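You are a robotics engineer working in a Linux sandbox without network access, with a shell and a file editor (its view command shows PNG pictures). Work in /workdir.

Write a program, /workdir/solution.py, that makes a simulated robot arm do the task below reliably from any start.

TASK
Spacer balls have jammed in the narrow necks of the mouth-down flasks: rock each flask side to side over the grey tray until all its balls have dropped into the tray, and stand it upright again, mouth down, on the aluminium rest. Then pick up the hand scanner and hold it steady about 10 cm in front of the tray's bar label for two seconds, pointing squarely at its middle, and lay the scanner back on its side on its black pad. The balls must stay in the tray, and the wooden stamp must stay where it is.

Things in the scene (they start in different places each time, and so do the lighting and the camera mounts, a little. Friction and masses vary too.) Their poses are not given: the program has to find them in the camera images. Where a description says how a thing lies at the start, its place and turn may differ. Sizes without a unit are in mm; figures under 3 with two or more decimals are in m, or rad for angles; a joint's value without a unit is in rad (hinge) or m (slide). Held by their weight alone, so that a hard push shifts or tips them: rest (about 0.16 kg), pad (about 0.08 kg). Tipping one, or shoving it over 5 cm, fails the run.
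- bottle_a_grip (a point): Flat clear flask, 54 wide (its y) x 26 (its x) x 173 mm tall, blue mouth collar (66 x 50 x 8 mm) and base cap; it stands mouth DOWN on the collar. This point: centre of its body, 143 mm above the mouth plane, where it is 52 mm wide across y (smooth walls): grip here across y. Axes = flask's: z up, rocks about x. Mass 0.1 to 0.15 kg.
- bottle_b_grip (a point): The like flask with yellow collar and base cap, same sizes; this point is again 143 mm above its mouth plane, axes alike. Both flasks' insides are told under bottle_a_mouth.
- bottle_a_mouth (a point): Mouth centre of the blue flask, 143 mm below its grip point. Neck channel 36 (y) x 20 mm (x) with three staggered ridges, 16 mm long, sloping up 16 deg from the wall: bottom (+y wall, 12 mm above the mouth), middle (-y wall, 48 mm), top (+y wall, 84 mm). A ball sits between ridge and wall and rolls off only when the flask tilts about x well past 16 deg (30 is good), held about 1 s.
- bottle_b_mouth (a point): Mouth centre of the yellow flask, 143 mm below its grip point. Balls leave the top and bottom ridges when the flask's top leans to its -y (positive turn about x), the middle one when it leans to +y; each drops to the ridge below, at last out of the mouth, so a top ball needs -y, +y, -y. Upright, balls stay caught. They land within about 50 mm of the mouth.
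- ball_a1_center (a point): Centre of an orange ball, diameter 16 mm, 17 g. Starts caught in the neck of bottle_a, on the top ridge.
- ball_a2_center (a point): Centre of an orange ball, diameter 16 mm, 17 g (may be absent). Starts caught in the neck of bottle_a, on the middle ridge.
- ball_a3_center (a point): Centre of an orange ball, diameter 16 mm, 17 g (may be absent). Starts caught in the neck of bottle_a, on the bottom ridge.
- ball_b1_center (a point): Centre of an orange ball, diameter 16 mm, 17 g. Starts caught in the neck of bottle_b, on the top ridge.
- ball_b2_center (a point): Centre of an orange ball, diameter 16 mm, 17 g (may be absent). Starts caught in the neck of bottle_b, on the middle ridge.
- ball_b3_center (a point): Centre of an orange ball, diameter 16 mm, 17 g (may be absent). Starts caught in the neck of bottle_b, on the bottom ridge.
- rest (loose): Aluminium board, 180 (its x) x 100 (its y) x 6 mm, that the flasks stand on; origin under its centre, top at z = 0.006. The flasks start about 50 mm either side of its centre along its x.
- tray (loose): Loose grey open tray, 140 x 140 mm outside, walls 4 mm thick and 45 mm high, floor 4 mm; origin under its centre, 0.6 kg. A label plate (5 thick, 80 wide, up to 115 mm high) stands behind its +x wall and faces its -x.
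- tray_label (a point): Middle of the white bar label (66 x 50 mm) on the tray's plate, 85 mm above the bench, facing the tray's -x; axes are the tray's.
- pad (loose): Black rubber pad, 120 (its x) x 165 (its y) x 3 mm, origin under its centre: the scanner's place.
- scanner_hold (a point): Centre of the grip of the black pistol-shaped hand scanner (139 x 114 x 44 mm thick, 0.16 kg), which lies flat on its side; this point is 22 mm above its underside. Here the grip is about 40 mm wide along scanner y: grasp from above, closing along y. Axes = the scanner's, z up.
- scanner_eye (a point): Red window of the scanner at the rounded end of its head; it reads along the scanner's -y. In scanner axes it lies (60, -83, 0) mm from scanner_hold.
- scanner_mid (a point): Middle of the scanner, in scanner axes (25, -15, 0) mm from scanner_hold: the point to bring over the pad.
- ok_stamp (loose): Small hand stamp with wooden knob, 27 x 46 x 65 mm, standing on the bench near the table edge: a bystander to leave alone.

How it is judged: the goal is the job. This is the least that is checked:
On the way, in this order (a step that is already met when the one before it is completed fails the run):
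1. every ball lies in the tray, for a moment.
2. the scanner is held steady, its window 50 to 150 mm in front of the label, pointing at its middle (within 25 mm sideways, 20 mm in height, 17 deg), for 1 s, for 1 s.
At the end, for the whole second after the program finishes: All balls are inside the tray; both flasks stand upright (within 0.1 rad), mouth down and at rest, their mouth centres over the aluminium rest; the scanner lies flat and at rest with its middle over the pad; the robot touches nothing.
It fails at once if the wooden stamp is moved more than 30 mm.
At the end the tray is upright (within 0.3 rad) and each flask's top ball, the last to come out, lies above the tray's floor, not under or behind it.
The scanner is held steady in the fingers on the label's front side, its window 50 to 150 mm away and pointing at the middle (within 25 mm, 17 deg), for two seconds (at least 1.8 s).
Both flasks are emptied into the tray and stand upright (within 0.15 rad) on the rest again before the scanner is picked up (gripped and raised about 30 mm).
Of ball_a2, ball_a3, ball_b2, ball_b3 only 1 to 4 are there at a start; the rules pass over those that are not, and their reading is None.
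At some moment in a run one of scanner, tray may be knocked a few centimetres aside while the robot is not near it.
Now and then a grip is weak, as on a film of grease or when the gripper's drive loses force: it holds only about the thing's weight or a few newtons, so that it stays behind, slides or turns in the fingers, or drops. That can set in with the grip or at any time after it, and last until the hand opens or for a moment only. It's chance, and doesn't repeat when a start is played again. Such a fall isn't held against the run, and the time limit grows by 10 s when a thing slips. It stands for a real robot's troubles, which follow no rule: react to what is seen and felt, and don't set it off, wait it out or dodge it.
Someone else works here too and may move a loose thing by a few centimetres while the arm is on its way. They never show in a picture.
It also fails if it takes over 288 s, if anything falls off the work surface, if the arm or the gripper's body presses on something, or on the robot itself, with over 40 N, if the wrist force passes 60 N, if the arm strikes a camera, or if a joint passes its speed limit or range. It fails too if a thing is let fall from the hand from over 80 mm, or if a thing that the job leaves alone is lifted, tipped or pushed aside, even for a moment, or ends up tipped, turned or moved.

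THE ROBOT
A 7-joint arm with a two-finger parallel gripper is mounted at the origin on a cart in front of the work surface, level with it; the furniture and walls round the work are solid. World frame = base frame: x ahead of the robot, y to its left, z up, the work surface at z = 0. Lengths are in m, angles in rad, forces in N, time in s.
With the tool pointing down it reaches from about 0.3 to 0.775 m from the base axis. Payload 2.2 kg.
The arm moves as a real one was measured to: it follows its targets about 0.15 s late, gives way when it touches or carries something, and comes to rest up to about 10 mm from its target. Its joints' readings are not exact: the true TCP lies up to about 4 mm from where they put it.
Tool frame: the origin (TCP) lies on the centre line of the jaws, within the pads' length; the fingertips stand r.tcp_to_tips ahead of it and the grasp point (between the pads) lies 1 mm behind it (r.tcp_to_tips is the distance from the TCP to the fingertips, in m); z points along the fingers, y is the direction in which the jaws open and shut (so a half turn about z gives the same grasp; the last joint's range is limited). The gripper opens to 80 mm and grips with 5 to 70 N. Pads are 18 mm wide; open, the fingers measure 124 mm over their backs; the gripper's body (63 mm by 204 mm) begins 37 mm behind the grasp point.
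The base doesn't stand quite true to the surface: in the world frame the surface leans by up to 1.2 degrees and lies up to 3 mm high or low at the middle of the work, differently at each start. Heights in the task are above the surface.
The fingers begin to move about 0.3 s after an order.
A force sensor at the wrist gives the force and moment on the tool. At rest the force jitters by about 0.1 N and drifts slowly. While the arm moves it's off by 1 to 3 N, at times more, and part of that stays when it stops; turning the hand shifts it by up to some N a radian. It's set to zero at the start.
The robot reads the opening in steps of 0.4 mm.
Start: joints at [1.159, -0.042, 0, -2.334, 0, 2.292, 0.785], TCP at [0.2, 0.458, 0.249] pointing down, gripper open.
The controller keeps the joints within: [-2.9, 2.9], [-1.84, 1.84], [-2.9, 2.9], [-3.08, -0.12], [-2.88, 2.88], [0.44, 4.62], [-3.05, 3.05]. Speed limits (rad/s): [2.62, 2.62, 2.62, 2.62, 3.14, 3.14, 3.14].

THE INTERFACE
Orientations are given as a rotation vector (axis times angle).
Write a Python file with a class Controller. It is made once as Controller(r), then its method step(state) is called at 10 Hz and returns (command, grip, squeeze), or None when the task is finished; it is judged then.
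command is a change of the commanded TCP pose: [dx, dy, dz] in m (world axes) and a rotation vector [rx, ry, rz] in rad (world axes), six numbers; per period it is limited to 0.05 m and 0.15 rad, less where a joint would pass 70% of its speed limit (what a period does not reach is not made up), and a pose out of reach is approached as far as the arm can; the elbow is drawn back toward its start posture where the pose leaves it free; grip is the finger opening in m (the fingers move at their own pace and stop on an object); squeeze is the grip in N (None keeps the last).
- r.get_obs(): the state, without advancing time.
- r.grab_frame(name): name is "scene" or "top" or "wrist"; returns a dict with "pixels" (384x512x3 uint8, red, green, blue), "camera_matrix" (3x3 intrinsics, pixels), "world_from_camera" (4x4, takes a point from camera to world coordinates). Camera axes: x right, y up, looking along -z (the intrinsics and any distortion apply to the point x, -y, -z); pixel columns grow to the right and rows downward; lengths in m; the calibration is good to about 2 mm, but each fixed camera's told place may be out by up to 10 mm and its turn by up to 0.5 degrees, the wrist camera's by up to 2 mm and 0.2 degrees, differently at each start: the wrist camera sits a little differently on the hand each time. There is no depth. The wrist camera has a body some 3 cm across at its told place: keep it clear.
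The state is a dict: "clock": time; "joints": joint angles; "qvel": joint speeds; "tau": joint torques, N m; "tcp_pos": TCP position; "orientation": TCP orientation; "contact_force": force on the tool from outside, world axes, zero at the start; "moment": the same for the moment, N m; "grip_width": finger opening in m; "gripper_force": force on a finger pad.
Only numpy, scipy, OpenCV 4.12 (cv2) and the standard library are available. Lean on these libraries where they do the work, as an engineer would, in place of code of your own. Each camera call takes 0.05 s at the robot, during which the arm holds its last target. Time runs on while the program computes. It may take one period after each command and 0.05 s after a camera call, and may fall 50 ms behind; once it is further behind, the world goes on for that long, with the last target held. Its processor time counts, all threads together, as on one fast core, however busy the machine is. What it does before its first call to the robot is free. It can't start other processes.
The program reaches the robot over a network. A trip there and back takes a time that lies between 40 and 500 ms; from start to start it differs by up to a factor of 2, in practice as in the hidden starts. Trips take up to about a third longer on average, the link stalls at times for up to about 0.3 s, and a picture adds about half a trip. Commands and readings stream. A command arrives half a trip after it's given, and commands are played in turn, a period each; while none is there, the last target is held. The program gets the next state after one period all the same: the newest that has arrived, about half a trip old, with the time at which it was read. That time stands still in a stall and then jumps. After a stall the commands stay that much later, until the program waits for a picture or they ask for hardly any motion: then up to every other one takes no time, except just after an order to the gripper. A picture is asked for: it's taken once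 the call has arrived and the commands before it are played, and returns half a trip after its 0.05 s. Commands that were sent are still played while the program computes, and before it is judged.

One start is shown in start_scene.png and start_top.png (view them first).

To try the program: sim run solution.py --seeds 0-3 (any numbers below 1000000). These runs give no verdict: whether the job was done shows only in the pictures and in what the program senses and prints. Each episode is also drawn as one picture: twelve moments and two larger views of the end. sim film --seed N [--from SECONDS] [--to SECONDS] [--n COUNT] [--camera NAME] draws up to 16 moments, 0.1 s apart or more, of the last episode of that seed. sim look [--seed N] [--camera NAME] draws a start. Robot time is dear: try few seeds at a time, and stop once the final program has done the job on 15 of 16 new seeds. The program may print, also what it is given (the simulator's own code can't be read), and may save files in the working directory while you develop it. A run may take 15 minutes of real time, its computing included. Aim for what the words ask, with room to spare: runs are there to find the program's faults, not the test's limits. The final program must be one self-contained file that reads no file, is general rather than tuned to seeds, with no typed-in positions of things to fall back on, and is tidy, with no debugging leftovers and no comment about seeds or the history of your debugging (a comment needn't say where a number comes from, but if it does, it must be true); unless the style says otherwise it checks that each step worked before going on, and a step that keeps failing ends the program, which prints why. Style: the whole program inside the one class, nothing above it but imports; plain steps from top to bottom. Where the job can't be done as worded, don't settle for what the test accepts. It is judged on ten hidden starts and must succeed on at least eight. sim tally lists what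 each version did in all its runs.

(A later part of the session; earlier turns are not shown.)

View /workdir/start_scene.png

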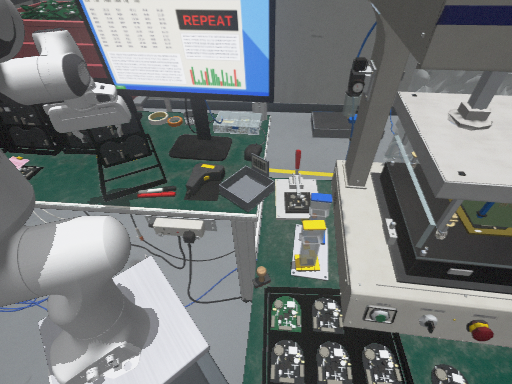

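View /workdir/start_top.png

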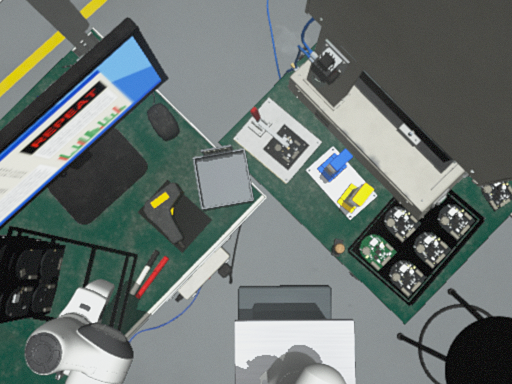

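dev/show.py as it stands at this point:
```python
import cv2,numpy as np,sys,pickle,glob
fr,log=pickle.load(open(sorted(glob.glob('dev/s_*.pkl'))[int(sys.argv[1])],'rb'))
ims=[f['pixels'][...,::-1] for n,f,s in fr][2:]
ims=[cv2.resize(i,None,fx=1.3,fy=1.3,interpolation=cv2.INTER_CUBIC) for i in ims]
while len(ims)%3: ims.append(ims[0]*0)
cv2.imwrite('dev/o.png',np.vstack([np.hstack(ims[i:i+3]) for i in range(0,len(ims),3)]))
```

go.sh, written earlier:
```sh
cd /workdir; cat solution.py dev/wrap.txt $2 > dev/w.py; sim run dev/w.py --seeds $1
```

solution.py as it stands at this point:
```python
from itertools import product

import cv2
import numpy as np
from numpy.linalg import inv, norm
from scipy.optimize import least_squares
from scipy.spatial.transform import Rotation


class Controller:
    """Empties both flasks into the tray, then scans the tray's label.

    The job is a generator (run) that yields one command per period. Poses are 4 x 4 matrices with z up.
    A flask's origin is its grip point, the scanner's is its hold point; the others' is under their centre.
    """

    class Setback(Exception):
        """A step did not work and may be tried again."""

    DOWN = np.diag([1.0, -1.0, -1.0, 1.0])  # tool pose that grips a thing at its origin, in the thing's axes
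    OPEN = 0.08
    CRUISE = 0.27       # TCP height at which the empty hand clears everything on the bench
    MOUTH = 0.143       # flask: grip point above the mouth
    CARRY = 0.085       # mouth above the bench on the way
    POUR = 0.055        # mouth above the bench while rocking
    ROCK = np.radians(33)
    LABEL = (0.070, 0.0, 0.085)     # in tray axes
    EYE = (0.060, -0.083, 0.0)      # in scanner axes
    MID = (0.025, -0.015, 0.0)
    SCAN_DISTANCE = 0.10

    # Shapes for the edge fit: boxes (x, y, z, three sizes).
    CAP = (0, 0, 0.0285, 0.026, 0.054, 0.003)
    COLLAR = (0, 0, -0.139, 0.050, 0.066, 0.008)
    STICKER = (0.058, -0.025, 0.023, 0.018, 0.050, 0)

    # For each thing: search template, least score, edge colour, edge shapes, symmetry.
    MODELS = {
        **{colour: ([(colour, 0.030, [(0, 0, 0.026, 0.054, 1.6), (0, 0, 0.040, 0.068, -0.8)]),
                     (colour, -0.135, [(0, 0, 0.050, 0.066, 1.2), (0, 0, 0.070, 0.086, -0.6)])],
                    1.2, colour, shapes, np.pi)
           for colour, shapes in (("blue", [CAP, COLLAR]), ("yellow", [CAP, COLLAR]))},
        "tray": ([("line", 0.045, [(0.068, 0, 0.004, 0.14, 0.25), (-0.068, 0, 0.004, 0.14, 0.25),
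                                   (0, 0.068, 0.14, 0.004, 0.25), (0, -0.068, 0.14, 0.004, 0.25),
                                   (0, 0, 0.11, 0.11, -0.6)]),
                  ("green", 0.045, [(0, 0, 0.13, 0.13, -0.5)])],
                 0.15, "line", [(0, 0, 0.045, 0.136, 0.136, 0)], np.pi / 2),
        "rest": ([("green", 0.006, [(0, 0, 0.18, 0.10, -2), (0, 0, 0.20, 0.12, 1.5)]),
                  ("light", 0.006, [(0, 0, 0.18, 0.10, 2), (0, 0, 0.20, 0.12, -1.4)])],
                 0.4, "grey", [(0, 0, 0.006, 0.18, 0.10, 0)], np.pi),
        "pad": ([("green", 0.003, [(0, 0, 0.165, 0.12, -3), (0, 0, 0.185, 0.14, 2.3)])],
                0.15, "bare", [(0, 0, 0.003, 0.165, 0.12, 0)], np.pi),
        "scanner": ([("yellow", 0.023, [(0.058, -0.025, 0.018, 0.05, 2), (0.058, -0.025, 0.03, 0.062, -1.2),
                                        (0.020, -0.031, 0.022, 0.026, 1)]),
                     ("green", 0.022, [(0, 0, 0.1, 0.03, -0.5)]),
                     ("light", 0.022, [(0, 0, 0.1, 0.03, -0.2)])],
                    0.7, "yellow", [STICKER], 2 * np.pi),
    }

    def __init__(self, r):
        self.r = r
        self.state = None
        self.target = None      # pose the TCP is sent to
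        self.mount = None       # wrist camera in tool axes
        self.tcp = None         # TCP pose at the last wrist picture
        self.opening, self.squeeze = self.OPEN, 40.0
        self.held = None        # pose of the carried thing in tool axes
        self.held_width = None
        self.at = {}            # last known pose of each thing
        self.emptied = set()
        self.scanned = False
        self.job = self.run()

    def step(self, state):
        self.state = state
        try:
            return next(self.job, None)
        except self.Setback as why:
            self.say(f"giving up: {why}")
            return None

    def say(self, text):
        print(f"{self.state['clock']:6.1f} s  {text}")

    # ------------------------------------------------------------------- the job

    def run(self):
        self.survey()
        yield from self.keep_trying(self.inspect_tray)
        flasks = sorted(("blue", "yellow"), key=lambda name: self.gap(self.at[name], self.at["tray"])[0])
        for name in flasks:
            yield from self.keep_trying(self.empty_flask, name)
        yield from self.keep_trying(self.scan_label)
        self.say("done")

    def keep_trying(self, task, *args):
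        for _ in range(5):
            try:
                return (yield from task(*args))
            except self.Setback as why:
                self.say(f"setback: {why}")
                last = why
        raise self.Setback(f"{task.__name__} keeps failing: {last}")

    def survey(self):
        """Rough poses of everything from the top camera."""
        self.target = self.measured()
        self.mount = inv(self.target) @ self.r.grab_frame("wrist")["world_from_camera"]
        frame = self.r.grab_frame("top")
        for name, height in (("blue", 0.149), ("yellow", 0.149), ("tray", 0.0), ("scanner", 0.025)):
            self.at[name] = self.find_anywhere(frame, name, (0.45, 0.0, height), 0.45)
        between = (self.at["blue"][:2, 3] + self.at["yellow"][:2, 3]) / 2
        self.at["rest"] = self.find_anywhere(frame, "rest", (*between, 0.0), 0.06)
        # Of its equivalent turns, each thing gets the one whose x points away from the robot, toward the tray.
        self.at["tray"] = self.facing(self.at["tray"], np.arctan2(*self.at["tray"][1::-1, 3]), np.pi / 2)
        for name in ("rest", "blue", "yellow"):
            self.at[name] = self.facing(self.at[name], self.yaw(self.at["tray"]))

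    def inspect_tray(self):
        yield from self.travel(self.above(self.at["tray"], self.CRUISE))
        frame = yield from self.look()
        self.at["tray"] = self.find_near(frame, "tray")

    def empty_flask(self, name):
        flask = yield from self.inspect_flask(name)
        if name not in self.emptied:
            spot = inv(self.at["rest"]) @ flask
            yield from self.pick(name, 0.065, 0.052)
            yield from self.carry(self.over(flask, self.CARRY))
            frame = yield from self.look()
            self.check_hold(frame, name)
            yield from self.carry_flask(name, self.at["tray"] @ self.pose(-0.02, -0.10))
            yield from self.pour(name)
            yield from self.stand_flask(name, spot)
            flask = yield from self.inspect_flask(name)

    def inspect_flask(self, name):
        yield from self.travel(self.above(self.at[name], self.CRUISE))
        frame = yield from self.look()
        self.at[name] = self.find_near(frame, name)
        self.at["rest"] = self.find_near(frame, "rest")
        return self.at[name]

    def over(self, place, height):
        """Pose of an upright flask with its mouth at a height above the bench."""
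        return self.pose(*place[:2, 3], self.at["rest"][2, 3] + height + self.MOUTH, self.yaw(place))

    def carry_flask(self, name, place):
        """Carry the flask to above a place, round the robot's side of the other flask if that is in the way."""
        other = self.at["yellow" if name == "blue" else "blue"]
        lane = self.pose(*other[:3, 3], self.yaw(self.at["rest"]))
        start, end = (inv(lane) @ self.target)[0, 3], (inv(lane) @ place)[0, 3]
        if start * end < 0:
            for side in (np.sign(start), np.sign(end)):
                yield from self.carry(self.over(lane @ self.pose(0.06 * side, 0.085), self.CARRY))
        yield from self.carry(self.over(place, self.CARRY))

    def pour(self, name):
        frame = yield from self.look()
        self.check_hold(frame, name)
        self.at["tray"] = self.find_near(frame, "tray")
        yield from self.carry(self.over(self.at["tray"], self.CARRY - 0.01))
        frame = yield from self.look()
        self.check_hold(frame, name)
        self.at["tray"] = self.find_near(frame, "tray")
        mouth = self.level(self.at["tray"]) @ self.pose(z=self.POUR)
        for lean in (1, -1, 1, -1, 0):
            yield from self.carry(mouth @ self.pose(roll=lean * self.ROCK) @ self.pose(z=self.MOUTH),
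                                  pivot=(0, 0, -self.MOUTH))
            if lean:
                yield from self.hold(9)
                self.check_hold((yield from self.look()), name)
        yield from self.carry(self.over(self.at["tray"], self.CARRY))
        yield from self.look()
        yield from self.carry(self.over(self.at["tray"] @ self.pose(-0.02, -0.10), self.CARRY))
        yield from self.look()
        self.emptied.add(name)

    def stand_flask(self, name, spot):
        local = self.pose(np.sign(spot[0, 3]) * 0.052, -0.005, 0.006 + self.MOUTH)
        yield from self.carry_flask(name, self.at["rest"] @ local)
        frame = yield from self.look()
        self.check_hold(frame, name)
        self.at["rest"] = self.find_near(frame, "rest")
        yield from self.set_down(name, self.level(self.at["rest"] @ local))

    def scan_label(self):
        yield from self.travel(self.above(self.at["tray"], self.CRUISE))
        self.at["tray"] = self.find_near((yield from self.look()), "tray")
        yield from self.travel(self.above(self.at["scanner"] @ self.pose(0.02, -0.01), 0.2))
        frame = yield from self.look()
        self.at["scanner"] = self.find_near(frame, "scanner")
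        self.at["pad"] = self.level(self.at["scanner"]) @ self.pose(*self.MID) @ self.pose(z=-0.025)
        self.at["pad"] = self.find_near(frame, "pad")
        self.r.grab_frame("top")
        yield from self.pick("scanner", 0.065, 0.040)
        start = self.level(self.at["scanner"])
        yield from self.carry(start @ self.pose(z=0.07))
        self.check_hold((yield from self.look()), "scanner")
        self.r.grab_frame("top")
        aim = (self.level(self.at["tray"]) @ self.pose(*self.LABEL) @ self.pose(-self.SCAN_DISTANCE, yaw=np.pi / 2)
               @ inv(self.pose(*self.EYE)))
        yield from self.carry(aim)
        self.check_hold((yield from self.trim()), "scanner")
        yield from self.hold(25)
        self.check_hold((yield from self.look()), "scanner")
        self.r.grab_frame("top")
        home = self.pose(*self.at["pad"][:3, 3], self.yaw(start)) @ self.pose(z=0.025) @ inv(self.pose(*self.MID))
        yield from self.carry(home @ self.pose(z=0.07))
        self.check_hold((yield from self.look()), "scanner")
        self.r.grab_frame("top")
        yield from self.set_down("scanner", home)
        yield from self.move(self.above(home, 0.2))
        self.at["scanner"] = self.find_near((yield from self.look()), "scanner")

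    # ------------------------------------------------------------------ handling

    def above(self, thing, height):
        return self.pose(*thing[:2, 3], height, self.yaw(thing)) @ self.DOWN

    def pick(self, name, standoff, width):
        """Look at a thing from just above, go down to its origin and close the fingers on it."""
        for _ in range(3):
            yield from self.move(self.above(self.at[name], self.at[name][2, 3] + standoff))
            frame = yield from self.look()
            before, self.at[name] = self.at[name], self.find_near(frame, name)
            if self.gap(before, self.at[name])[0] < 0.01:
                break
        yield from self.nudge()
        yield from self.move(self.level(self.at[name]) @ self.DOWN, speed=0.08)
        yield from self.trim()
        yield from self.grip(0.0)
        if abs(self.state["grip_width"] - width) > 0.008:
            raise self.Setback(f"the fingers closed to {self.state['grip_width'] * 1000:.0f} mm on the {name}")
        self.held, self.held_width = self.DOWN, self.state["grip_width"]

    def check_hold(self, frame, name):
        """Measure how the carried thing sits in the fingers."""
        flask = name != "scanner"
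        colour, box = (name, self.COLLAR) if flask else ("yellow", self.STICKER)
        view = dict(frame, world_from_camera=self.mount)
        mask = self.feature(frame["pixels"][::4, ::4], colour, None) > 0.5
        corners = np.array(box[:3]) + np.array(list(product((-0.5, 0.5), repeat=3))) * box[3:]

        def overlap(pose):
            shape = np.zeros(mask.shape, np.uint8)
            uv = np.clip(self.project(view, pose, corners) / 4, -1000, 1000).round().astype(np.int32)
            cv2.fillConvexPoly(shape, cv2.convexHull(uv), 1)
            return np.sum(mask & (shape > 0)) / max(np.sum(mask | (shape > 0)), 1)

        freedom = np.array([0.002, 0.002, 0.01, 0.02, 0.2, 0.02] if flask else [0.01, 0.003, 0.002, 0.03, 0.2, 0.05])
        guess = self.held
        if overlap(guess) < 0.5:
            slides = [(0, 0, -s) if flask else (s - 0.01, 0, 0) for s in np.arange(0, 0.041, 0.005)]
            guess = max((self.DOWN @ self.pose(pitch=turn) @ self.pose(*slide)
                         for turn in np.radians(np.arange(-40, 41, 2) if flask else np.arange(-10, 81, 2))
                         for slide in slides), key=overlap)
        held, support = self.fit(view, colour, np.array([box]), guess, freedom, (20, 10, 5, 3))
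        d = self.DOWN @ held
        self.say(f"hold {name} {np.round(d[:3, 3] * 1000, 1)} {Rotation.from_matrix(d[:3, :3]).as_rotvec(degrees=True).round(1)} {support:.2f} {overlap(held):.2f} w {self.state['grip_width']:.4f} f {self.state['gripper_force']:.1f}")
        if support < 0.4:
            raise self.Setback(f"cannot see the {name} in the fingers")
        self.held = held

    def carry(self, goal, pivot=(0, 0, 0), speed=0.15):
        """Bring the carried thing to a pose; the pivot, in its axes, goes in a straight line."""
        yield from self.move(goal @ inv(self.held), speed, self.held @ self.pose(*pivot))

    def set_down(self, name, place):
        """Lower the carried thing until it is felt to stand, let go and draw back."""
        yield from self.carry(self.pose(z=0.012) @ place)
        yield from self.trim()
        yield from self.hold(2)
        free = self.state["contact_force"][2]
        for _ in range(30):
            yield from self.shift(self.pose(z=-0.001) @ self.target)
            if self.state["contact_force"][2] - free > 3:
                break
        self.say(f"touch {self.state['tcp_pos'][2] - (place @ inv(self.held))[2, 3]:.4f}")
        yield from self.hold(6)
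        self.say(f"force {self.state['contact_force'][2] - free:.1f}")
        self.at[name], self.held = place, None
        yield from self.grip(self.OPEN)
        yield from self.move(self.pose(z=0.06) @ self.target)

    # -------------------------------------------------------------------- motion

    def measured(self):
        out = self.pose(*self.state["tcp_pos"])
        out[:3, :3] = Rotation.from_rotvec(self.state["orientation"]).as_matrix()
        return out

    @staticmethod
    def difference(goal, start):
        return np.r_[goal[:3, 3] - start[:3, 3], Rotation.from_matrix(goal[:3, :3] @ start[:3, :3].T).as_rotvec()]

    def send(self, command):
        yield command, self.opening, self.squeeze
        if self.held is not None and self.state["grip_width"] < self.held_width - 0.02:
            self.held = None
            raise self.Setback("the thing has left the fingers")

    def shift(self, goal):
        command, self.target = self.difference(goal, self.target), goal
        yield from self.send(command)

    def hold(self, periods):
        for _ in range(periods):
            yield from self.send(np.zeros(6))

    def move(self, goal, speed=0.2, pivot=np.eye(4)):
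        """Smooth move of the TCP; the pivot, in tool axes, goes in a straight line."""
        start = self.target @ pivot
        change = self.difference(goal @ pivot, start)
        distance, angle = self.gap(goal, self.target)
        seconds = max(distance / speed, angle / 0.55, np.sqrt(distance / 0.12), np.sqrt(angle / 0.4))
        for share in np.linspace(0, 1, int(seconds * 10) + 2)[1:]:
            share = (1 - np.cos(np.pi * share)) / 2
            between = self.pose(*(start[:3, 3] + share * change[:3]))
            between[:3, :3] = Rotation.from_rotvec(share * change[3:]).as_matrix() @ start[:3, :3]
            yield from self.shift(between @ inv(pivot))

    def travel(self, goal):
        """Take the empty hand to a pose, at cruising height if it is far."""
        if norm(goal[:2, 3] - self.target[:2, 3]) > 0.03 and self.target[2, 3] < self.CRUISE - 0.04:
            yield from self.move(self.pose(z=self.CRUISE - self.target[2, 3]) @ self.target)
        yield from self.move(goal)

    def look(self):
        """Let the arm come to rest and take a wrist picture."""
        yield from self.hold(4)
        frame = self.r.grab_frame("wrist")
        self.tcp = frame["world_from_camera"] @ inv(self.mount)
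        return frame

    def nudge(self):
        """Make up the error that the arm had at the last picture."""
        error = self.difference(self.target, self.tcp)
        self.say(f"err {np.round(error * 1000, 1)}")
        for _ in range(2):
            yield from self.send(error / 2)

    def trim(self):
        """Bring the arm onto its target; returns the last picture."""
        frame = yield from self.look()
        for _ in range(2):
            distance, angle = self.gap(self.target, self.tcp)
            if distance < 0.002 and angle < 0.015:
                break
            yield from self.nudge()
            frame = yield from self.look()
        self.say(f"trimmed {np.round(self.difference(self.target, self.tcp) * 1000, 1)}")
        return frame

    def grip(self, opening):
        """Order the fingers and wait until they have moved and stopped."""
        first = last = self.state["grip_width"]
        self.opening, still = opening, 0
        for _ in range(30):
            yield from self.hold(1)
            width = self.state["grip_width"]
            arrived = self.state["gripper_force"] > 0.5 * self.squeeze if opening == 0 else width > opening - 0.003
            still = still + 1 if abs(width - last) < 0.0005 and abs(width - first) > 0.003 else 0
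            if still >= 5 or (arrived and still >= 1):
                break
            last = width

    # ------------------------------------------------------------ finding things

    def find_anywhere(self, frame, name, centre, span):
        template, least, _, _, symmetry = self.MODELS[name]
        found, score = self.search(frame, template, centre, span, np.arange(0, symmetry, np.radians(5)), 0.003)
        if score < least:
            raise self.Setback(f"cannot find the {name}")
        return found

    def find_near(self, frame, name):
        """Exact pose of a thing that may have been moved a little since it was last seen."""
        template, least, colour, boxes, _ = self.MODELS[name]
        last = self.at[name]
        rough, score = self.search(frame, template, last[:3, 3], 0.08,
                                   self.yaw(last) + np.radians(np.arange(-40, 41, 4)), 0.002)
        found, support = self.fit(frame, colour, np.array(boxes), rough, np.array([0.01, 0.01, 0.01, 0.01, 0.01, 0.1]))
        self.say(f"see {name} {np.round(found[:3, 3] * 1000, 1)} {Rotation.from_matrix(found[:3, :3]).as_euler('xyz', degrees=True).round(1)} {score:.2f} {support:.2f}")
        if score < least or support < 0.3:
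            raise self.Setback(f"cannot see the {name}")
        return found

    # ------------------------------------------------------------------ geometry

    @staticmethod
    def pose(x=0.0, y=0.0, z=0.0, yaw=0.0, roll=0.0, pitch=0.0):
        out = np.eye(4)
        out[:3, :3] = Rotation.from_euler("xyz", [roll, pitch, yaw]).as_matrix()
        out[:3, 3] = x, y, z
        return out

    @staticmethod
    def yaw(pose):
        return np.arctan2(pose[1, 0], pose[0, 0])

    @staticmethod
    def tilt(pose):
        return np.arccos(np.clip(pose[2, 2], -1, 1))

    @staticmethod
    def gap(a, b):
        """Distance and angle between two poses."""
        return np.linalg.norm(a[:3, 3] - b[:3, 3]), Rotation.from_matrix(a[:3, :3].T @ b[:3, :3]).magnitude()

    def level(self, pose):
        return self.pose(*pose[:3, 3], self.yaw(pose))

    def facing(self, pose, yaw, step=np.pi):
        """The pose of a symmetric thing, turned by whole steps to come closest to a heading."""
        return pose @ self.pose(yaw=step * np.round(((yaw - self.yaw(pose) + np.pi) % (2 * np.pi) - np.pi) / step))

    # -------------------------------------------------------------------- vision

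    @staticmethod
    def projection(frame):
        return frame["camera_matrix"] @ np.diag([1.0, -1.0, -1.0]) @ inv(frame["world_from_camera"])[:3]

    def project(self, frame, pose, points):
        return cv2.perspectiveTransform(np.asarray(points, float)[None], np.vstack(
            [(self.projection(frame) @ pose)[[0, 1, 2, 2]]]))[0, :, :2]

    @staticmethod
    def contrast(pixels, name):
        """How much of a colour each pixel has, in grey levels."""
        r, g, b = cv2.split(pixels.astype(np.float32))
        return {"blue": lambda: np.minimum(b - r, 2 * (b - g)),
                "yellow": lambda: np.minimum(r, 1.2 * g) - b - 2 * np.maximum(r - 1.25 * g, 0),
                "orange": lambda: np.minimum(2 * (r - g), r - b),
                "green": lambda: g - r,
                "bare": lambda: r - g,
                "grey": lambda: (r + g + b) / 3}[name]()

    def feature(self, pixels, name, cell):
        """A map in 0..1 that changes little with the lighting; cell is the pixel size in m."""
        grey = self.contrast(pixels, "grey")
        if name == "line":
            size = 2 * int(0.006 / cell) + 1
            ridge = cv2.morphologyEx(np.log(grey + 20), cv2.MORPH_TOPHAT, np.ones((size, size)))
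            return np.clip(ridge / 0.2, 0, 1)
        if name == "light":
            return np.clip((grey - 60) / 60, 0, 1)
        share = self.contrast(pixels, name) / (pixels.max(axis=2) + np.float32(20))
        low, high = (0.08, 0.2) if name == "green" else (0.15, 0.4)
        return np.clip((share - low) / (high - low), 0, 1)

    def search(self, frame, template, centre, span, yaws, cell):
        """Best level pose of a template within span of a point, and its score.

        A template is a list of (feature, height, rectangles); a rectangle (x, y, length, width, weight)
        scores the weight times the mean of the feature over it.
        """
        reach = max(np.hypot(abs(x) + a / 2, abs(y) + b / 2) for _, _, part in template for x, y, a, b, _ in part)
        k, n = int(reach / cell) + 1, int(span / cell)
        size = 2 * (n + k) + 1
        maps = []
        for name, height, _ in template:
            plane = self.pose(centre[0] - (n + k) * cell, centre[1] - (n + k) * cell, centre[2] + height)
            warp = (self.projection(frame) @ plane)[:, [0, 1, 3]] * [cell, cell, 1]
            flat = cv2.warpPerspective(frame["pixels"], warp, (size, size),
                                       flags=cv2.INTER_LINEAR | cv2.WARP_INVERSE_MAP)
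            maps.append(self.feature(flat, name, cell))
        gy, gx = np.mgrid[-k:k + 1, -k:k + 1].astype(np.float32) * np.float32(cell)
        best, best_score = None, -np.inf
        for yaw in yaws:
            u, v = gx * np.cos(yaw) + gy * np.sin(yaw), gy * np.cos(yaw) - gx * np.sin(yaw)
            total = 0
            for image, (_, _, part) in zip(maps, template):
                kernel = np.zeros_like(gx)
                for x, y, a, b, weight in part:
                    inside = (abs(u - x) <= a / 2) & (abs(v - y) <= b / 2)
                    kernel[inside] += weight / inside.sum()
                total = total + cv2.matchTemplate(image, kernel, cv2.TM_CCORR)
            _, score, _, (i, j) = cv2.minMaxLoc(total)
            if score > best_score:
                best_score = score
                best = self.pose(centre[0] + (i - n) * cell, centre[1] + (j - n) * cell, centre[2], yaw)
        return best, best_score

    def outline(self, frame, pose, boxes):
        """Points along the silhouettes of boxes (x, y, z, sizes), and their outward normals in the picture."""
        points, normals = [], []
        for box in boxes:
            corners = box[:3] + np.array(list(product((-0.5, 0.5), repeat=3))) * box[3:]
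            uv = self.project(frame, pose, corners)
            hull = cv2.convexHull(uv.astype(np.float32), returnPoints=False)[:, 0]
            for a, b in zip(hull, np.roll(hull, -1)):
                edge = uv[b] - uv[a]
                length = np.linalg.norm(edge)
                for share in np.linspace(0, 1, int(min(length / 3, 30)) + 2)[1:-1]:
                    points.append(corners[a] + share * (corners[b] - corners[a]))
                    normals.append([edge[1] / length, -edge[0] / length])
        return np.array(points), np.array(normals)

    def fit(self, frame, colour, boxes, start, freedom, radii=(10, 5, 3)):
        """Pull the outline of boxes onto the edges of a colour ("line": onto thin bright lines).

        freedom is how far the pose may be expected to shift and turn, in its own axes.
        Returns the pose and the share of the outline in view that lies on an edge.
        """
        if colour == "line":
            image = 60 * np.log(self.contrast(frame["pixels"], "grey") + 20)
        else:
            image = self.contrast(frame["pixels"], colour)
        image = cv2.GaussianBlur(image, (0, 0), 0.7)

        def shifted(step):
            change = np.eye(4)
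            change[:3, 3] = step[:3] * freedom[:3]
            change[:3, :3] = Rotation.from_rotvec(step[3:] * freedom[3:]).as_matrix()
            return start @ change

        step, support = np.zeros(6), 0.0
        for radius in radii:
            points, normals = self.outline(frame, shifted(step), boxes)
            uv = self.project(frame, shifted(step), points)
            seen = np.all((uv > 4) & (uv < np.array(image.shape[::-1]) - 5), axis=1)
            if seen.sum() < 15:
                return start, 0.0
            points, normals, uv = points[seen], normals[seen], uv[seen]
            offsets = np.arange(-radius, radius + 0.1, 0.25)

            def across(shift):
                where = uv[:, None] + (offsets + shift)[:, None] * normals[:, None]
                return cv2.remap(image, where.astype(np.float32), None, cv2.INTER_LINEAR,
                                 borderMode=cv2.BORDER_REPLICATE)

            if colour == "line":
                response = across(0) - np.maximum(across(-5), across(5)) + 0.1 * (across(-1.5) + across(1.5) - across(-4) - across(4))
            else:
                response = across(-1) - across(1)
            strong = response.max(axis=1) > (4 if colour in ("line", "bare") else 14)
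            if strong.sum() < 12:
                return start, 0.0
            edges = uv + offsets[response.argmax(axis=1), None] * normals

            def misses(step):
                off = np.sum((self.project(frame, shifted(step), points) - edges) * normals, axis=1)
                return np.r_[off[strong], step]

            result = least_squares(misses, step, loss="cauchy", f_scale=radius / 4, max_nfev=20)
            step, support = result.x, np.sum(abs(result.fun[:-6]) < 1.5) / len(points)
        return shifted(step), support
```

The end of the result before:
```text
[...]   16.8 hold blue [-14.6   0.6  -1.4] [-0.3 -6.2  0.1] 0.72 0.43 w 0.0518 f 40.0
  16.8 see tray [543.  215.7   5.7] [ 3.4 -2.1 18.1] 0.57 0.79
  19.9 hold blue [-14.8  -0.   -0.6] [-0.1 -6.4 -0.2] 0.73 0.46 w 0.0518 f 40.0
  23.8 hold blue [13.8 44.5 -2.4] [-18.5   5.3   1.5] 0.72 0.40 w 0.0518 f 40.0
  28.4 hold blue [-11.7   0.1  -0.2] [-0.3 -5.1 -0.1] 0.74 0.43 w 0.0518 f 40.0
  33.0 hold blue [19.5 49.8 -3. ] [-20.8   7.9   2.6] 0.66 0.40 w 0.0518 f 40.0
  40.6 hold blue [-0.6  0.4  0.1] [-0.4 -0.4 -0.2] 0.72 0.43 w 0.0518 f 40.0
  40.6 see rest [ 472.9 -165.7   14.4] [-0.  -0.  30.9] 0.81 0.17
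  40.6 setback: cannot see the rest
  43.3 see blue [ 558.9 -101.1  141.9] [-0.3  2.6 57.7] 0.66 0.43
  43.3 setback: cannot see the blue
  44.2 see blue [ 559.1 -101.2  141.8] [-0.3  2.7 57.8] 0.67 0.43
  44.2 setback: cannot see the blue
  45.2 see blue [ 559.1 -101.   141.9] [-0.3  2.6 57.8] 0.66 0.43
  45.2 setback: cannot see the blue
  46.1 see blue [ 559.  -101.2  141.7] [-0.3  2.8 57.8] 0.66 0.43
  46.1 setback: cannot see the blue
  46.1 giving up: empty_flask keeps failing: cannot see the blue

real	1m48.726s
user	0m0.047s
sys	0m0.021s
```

```bash
cd /workdir; cat > dev/show.py <<'E'
import cv2,numpy as np,sys,pickle,glob
a=sys.argv[1]
p=sorted(glob.glob('dev/runs/*.pkl'))[int(a)] if len(a)<5 else glob.glob('dev/runs/*%s.pkl'%a)[0]
fr,log=pickle.load(open(p,'rb'))
t0,t1=(float(sys.argv[2]),float(sys.argv[3])) if len(sys.argv)>2 else (0,999)
ims=[]
for x in fr:
    if t0<=x[2]['clock']<=t1:
        i=x[1]['pixels'][...,::-1].copy();cv2.putText(i,'%.1f'%x[2]['clock'],(5,20),0,.7,(0,0,255),2);ims.append(i)
ims=ims[:30];n=4 if len(ims)<=16 else 5
while len(ims)%n: ims.append(ims[0]*0)
o=np.vstack([np.hstack(ims[i:i+n]) for i in range(0,len(ims),n)])
cv2.imwrite('dev/o.png',o if n==4 else cv2.resize(o,None,fx=.8,fy=.8,interpolation=cv2.INTER_AREA))
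E
python3 dev/show.py -1 5 44
```

View /workdir/dev/o.png

View /workdir/pics/film_28_0.png

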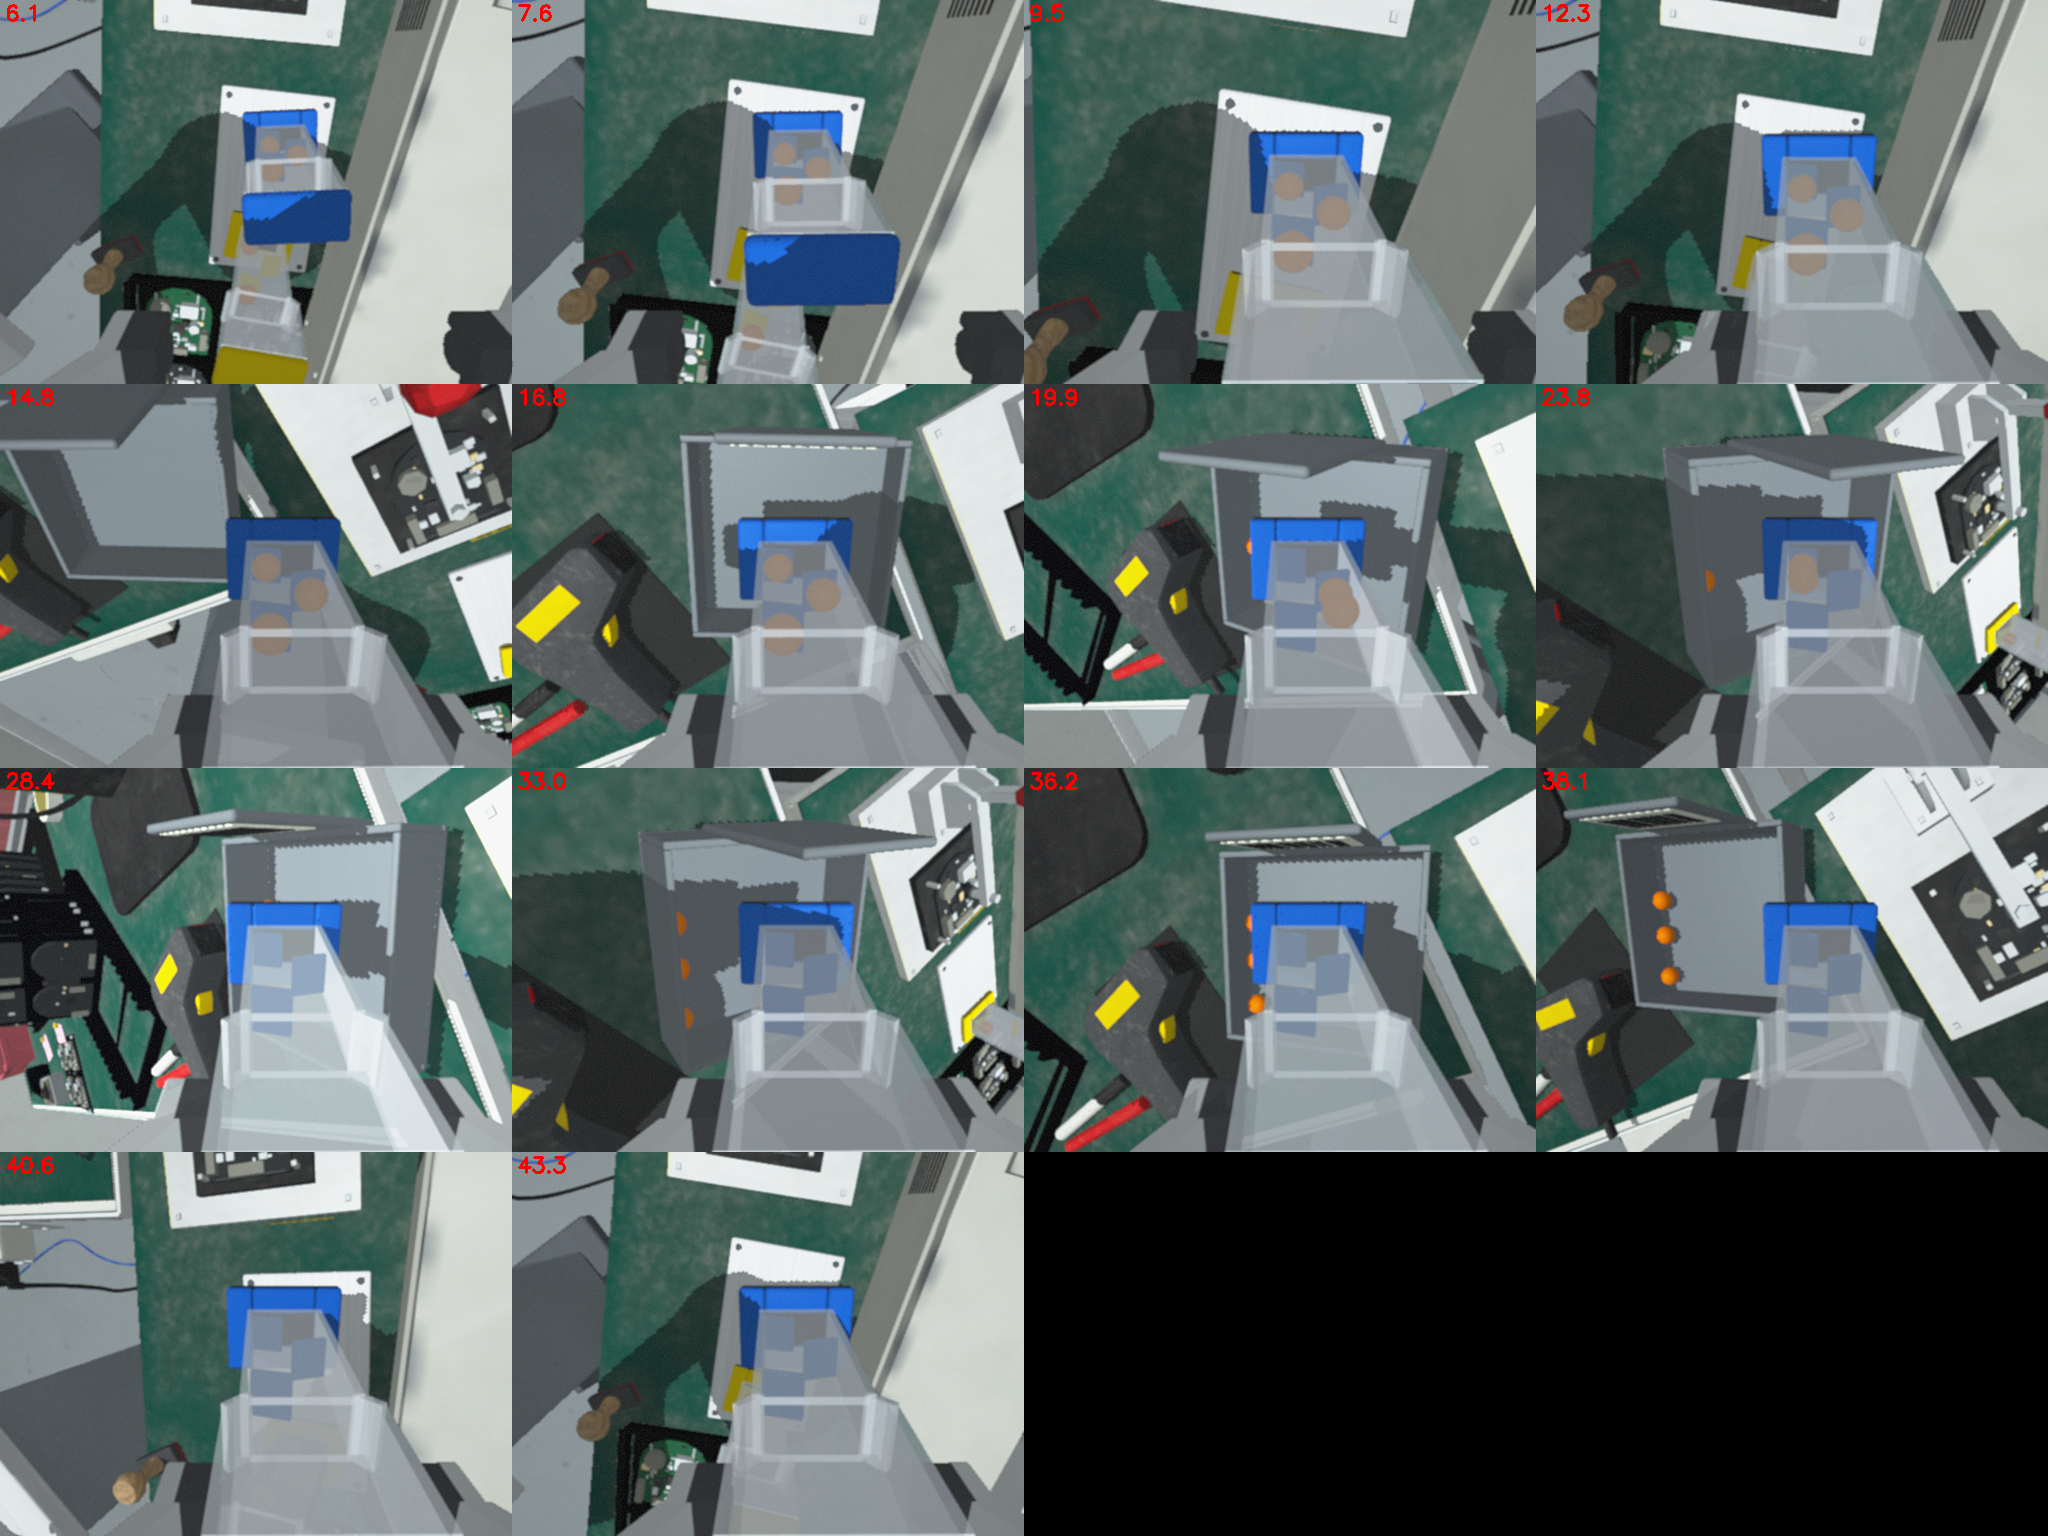

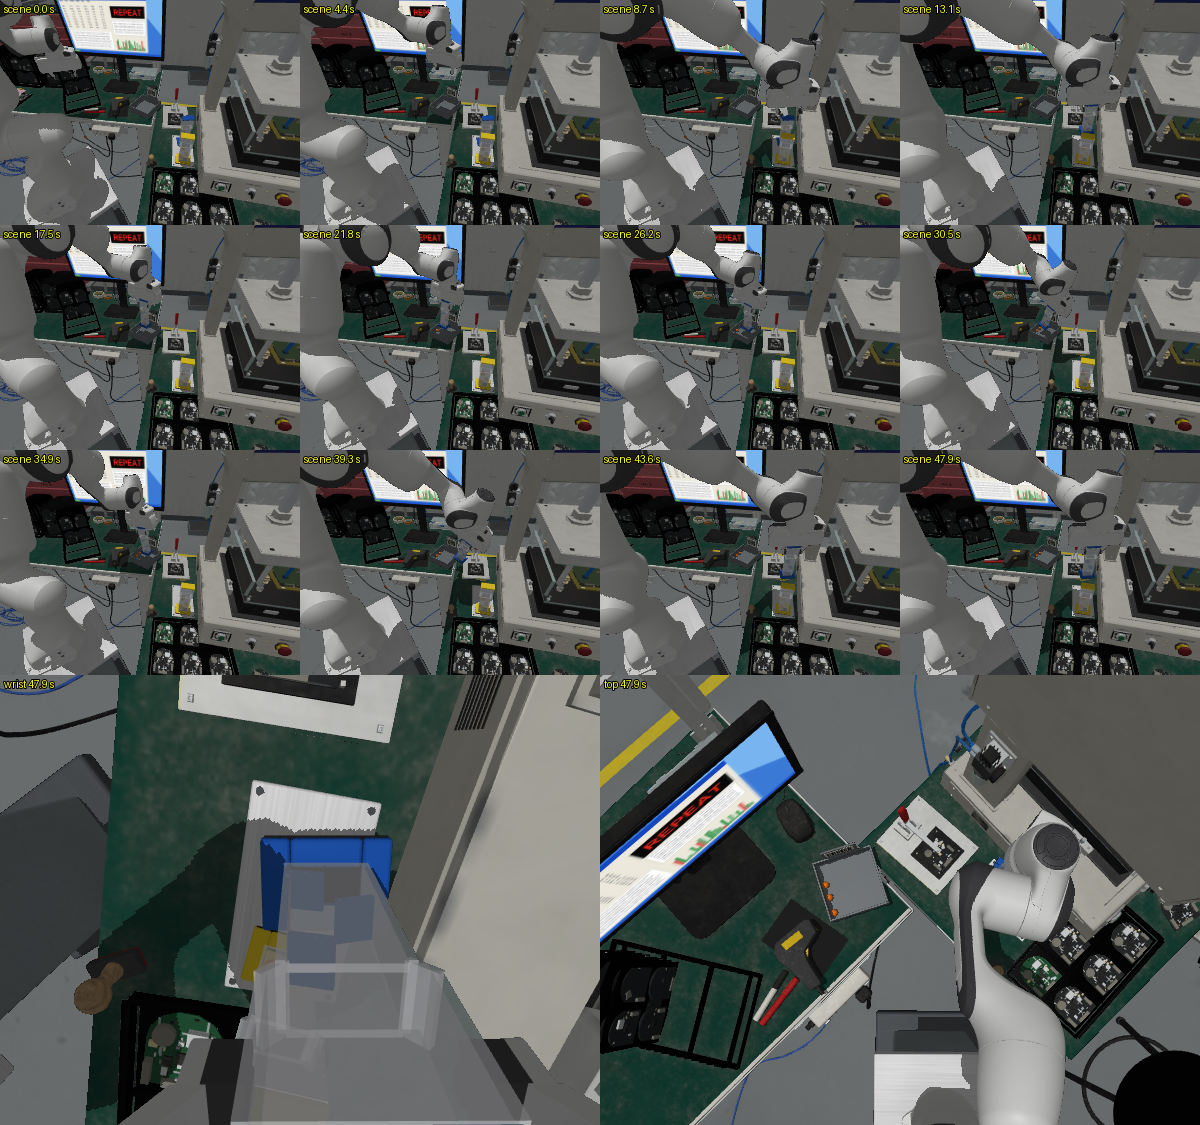

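```bash
cd /workdir; cat > dev/ed.py <<'E'
s=open('solution.py').read()
def rep(a,b):
    global s
    assert s.count(a)==1,(s.count(a),a); s=s.replace(a,b)
def between(a,b,new):
    global s
    i=s.index(a); j=s.index(b,i); s=s[:i]+new+s[j:]
def save(): open('solution.py','w').write(s)
E
cat > dev/e1.py <<'E'
exec(open('dev/ed.py').read())
between("            def misses(step):","        return shifted(step), support",'''            def misses(step):
                return np.sum((self.project(frame, shifted(step), points) - edges) * normals, axis=1)[strong]

            def cost(step):
                return np.r_[np.arctan(misses(step) / (radius / 3)) * 0.7, step]

            step = least_squares(cost, step, max_nfev=20).x
            support = np.sum(abs(misses(step)) < 1.5) / len(points)
''')
rep('''"orange": lambda: np.minimum(2 * (r - g), r - b),''','''"orange": lambda: r - g - 0.25 * abs(g - b),''')
rep('''    STICKER =''','''    NECK = (0, 0, -0.075, 0.026, 0.042, 0.120)
    STICKER =''')
between("    def check_hold","    def carry(self",'''    def check_hold(self, frame, name):
        """Measure how the carried thing sits in the fingers, from its collar or its sticker."""
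        flask = name != "scanner"
        colour, box = (name, self.COLLAR) if flask else ("yellow", self.STICKER)
        freedom = np.array([0.001, 0.001, 0.02, 0.003, 0.3, 0.02] if flask else [0.02, 0.003, 0.002, 0.02, 0.3, 0.05])
        view = dict(frame, world_from_camera=self.mount)
        mask = self.feature(frame["pixels"], colour, None)[::2, ::2] > 0.5

        def overlap(pose):
            shape = self.cover(view, pose, box, 2)
            if flask:
                shape &= ~self.cover(view, pose, self.NECK, 2)
            return np.count_nonzero(mask & shape) / max(np.count_nonzero(mask | shape), 1)

        held, support = self.fit(view, colour, np.array([box]), self.held, freedom, (8, 4, 3))
        if support < 0.5 or overlap(held) < 0.4:
            slides = [(0, 0, -s) if flask else (s - 0.01, 0, 0) for s in np.arange(0, 0.041, 0.005)]
            guess = max((self.DOWN @ self.pose(pitch=turn) @ self.pose(*slide)
                         for turn in np.radians(np.arange(-40, 41, 2) if flask else np.arange(-10, 81, 2))
                         for slide in slides), key=overlap)
            held, support = self.fit(view, colour, np.array([box]), guess, freedom, (16, 8, 4, 3))
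        d = self.DOWN @ held
        self.say(f"hold {name} {np.round(d[:3, 3] * 1000, 1)} {Rotation.from_matrix(d[:3, :3]).as_rotvec(degrees=True).round(1)} {support:.2f} {overlap(held):.2f} w {self.state['grip_width']:.4f} f {self.state['gripper_force']:.1f}")
        if support < 0.4:
            raise self.Setback(f"cannot see the {name} in the fingers")
        self.held = held

    def balls_in_neck(self, frame):
        """Whether there is any orange in the neck of the carried flask."""
        neck = self.cover(dict(frame, world_from_camera=self.mount), self.held, self.NECK, 1)
        orange = cv2.GaussianBlur(self.contrast(frame["pixels"], "orange"), (0, 0), 2)
        self.say(f"see orange {np.count_nonzero(neck & (orange > 15))} max {orange[neck].max():.0f}")
        return np.count_nonzero(neck & (orange > 15)) > 120

''')
between("    def outline","    def outline",'''    def cover(self, frame, pose, box, shrink):
        """Mask of the pixels that a box covers, in a picture shrunk by a whole factor."""
        corners = np.array(box[:3]) + np.array(list(product((-0.5, 0.5), repeat=3))) * box[3:]
        uv = np.clip(self.project(frame, pose, corners) / shrink, -2000, 2000).round().astype(np.int32)
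        mask = np.zeros(frame["pixels"][::shrink, ::shrink].shape[:2], np.uint8)
        return cv2.fillConvexPoly(mask, cv2.convexHull(uv), 1) > 0

''')
between("        for lean in (1, -1","        self.emptied.add",'''        for turn, lean in enumerate((1, -1, 1, -1, 1, -1)):
            yield from self.carry(mouth @ self.pose(roll=lean * self.ROCK) @ self.pose(z=self.MOUTH),
                                  pivot=(0, 0, -self.MOUTH))
            yield from self.hold(9)
            frame = yield from self.look()
            self.check_hold(frame, name)
            if not self.balls_in_neck(frame) and turn >= 2:
                break
        yield from self.carry(self.over(self.at["tray"], self.CARRY), pivot=(0, 0, -self.MOUTH))
        yield from self.carry(self.over(self.at["tray"] @ self.pose(-0.02, -0.10), self.CARRY))
        frame = yield from self.look()
        self.check_hold(frame, name)
        self.balls_in_neck(frame)
        self.r.grab_frame("top")
''')
rep('''        self.at["rest"] = self.find_near(frame, "rest")
        yield from self.set_down''','''        self.r.grab_frame("scene")
        yield from self.set_down''')
rep('''            self.check_hold(frame, name)
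            yield from self.carry_flask''','''            self.check_hold(frame, name)
            self.balls_in_neck(frame)
            yield from self.carry_flask''')
rep("        for _ in range(5):\n            try:","        for _ in range(1):\n            try:")
save()
E
python3 dev/e1.py; rm dev/runs/*; time bash dev/go.sh 0-1; cat $(ls dev/runs/*.txt | head -1)
```

```text
seed 0: ran (44.26 s, 0.44 s of it while the program computed)
  peaks (forces smoothed over 0.04 s; joint_speed as a share of its limit): {'wrist_N': 6.42, 'joint_speed': 0.37}; upsets: ['scanner knocked at 37.8 s']
  printed:
    id 1799221495447210
      42.3 s  setback: cannot see the rest
      42.3 s  giving up: empty_flask keeps failing: cannot see the rest
seed 1: ran (89.64 s, 0.96 s of it while the program computed)
  peaks (forces smoothed over 0.04 s; joint_speed as a share of its limit): {'wrist_N': 5.17, 'joint_speed': 0.43}; upsets: ['tray knocked at 31.6 s']
  printed:
    id 1799221495454188
      88.0 s  setback: cannot see the scanner
      88.0 s  giving up: scan_label keeps failing: cannot see the scanner
seed 0 drawn, picture: /workdir/pics/film_30_0.png
seed 1 drawn, picture: /workdir/pics/film_30_1.png
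2 run
   3.5 see tray [541.9 213.9   6.5] [ 0.2  0.5 18.5] 0.51 0.82
   6.1 see blue [ 544.7 -122.3  148.7] [ 0.3  0.  56.5] 1.48 0.77
   6.1 see rest [ 507.1 -152.6    1.3] [ 0.1 -0.1 47.6] 0.70 0.75
   7.7 see blue [ 545.1 -122.7  147.5] [ 0.3  0.  56.9] 1.48 0.66
   7.7 err [  2.7  -1.8   0.4   2.3 -19.9  13.6]
   9.6 trimmed [ 1.   0.6 -1.   6.4 -1.3 -4.4]
  12.3 hold blue [-0.  -0.3 -0.1] [-0.  -0.1 -0.2] 0.67 0.81 w 0.0518 f 39.9
  12.3 see orange 0 max 10
  14.8 hold blue [-0.1 -0.1 -1.9] [-0.   0.1 -0.3] 0.68 0.86 w 0.0518 f 39.9
  14.8 see tray [540.7 213.    5.1] [-0.1 -0.1 18.4] 0.70 0.72
  16.6 hold blue [-0.2 -0.2 -0.3] [-0.  -0.1 -0.3] 0.68 0.88 w 0.0518 f 39.9
  16.6 see tray [545.4 214.6   4.8] [-0.  -0.4 18.3] 0.56 0.62
  19.7 hold blue [-0.1 -0.3  0.8] [-0.  -0.2 -0.3] 0.68 0.82 w 0.0518 f 40.0
  19.7 see orange 0 max 10
  23.5 hold blue [-0.2 -0.3  0.9] [-0.1 -0.2 -0.4] 0.68 0.85 w 0.0518 f 40.0
  23.5 see orange 0 max 11
  27.5 hold blue [-0.2 -0.5  0.8] [-0.1 -0.2 -0.4] 0.67 0.84 w 0.0518 f 40.0
  27.5 see orange 0 max -5
  30.7 hold blue [-0.2 -0.6 -1.8] [-0.1  0.1  0.1] 0.67 0.90 w 0.0518 f 40.0
  30.7 see orange 0 max -5
  33.5 hold blue [-0.3 -0.9  0.1] [-0.1 -0.2 -0.1] 0.67 0.85 w 0.0518 f 40.0
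  35.5 trimmed [ 1.1  0.8  1.1 11.7 -2.7 -4.6]
  38.5 touch -0.0018
  39.1 force 7.0
  42.3 see blue [ 544.6 -119.1  146.7] [ 0.4 -0.  48. ] 1.50 0.66
  42.3 see rest [ 591.8 -237.6    3. ] [ 0.  -0.  42.9] 0.68 0.24
  42.3 setback: cannot see the rest
  42.3 giving up: empty_flask keeps failing: cannot see the rest

real	3m32.333s
user	0m0.053s
sys	0m0.025s
```

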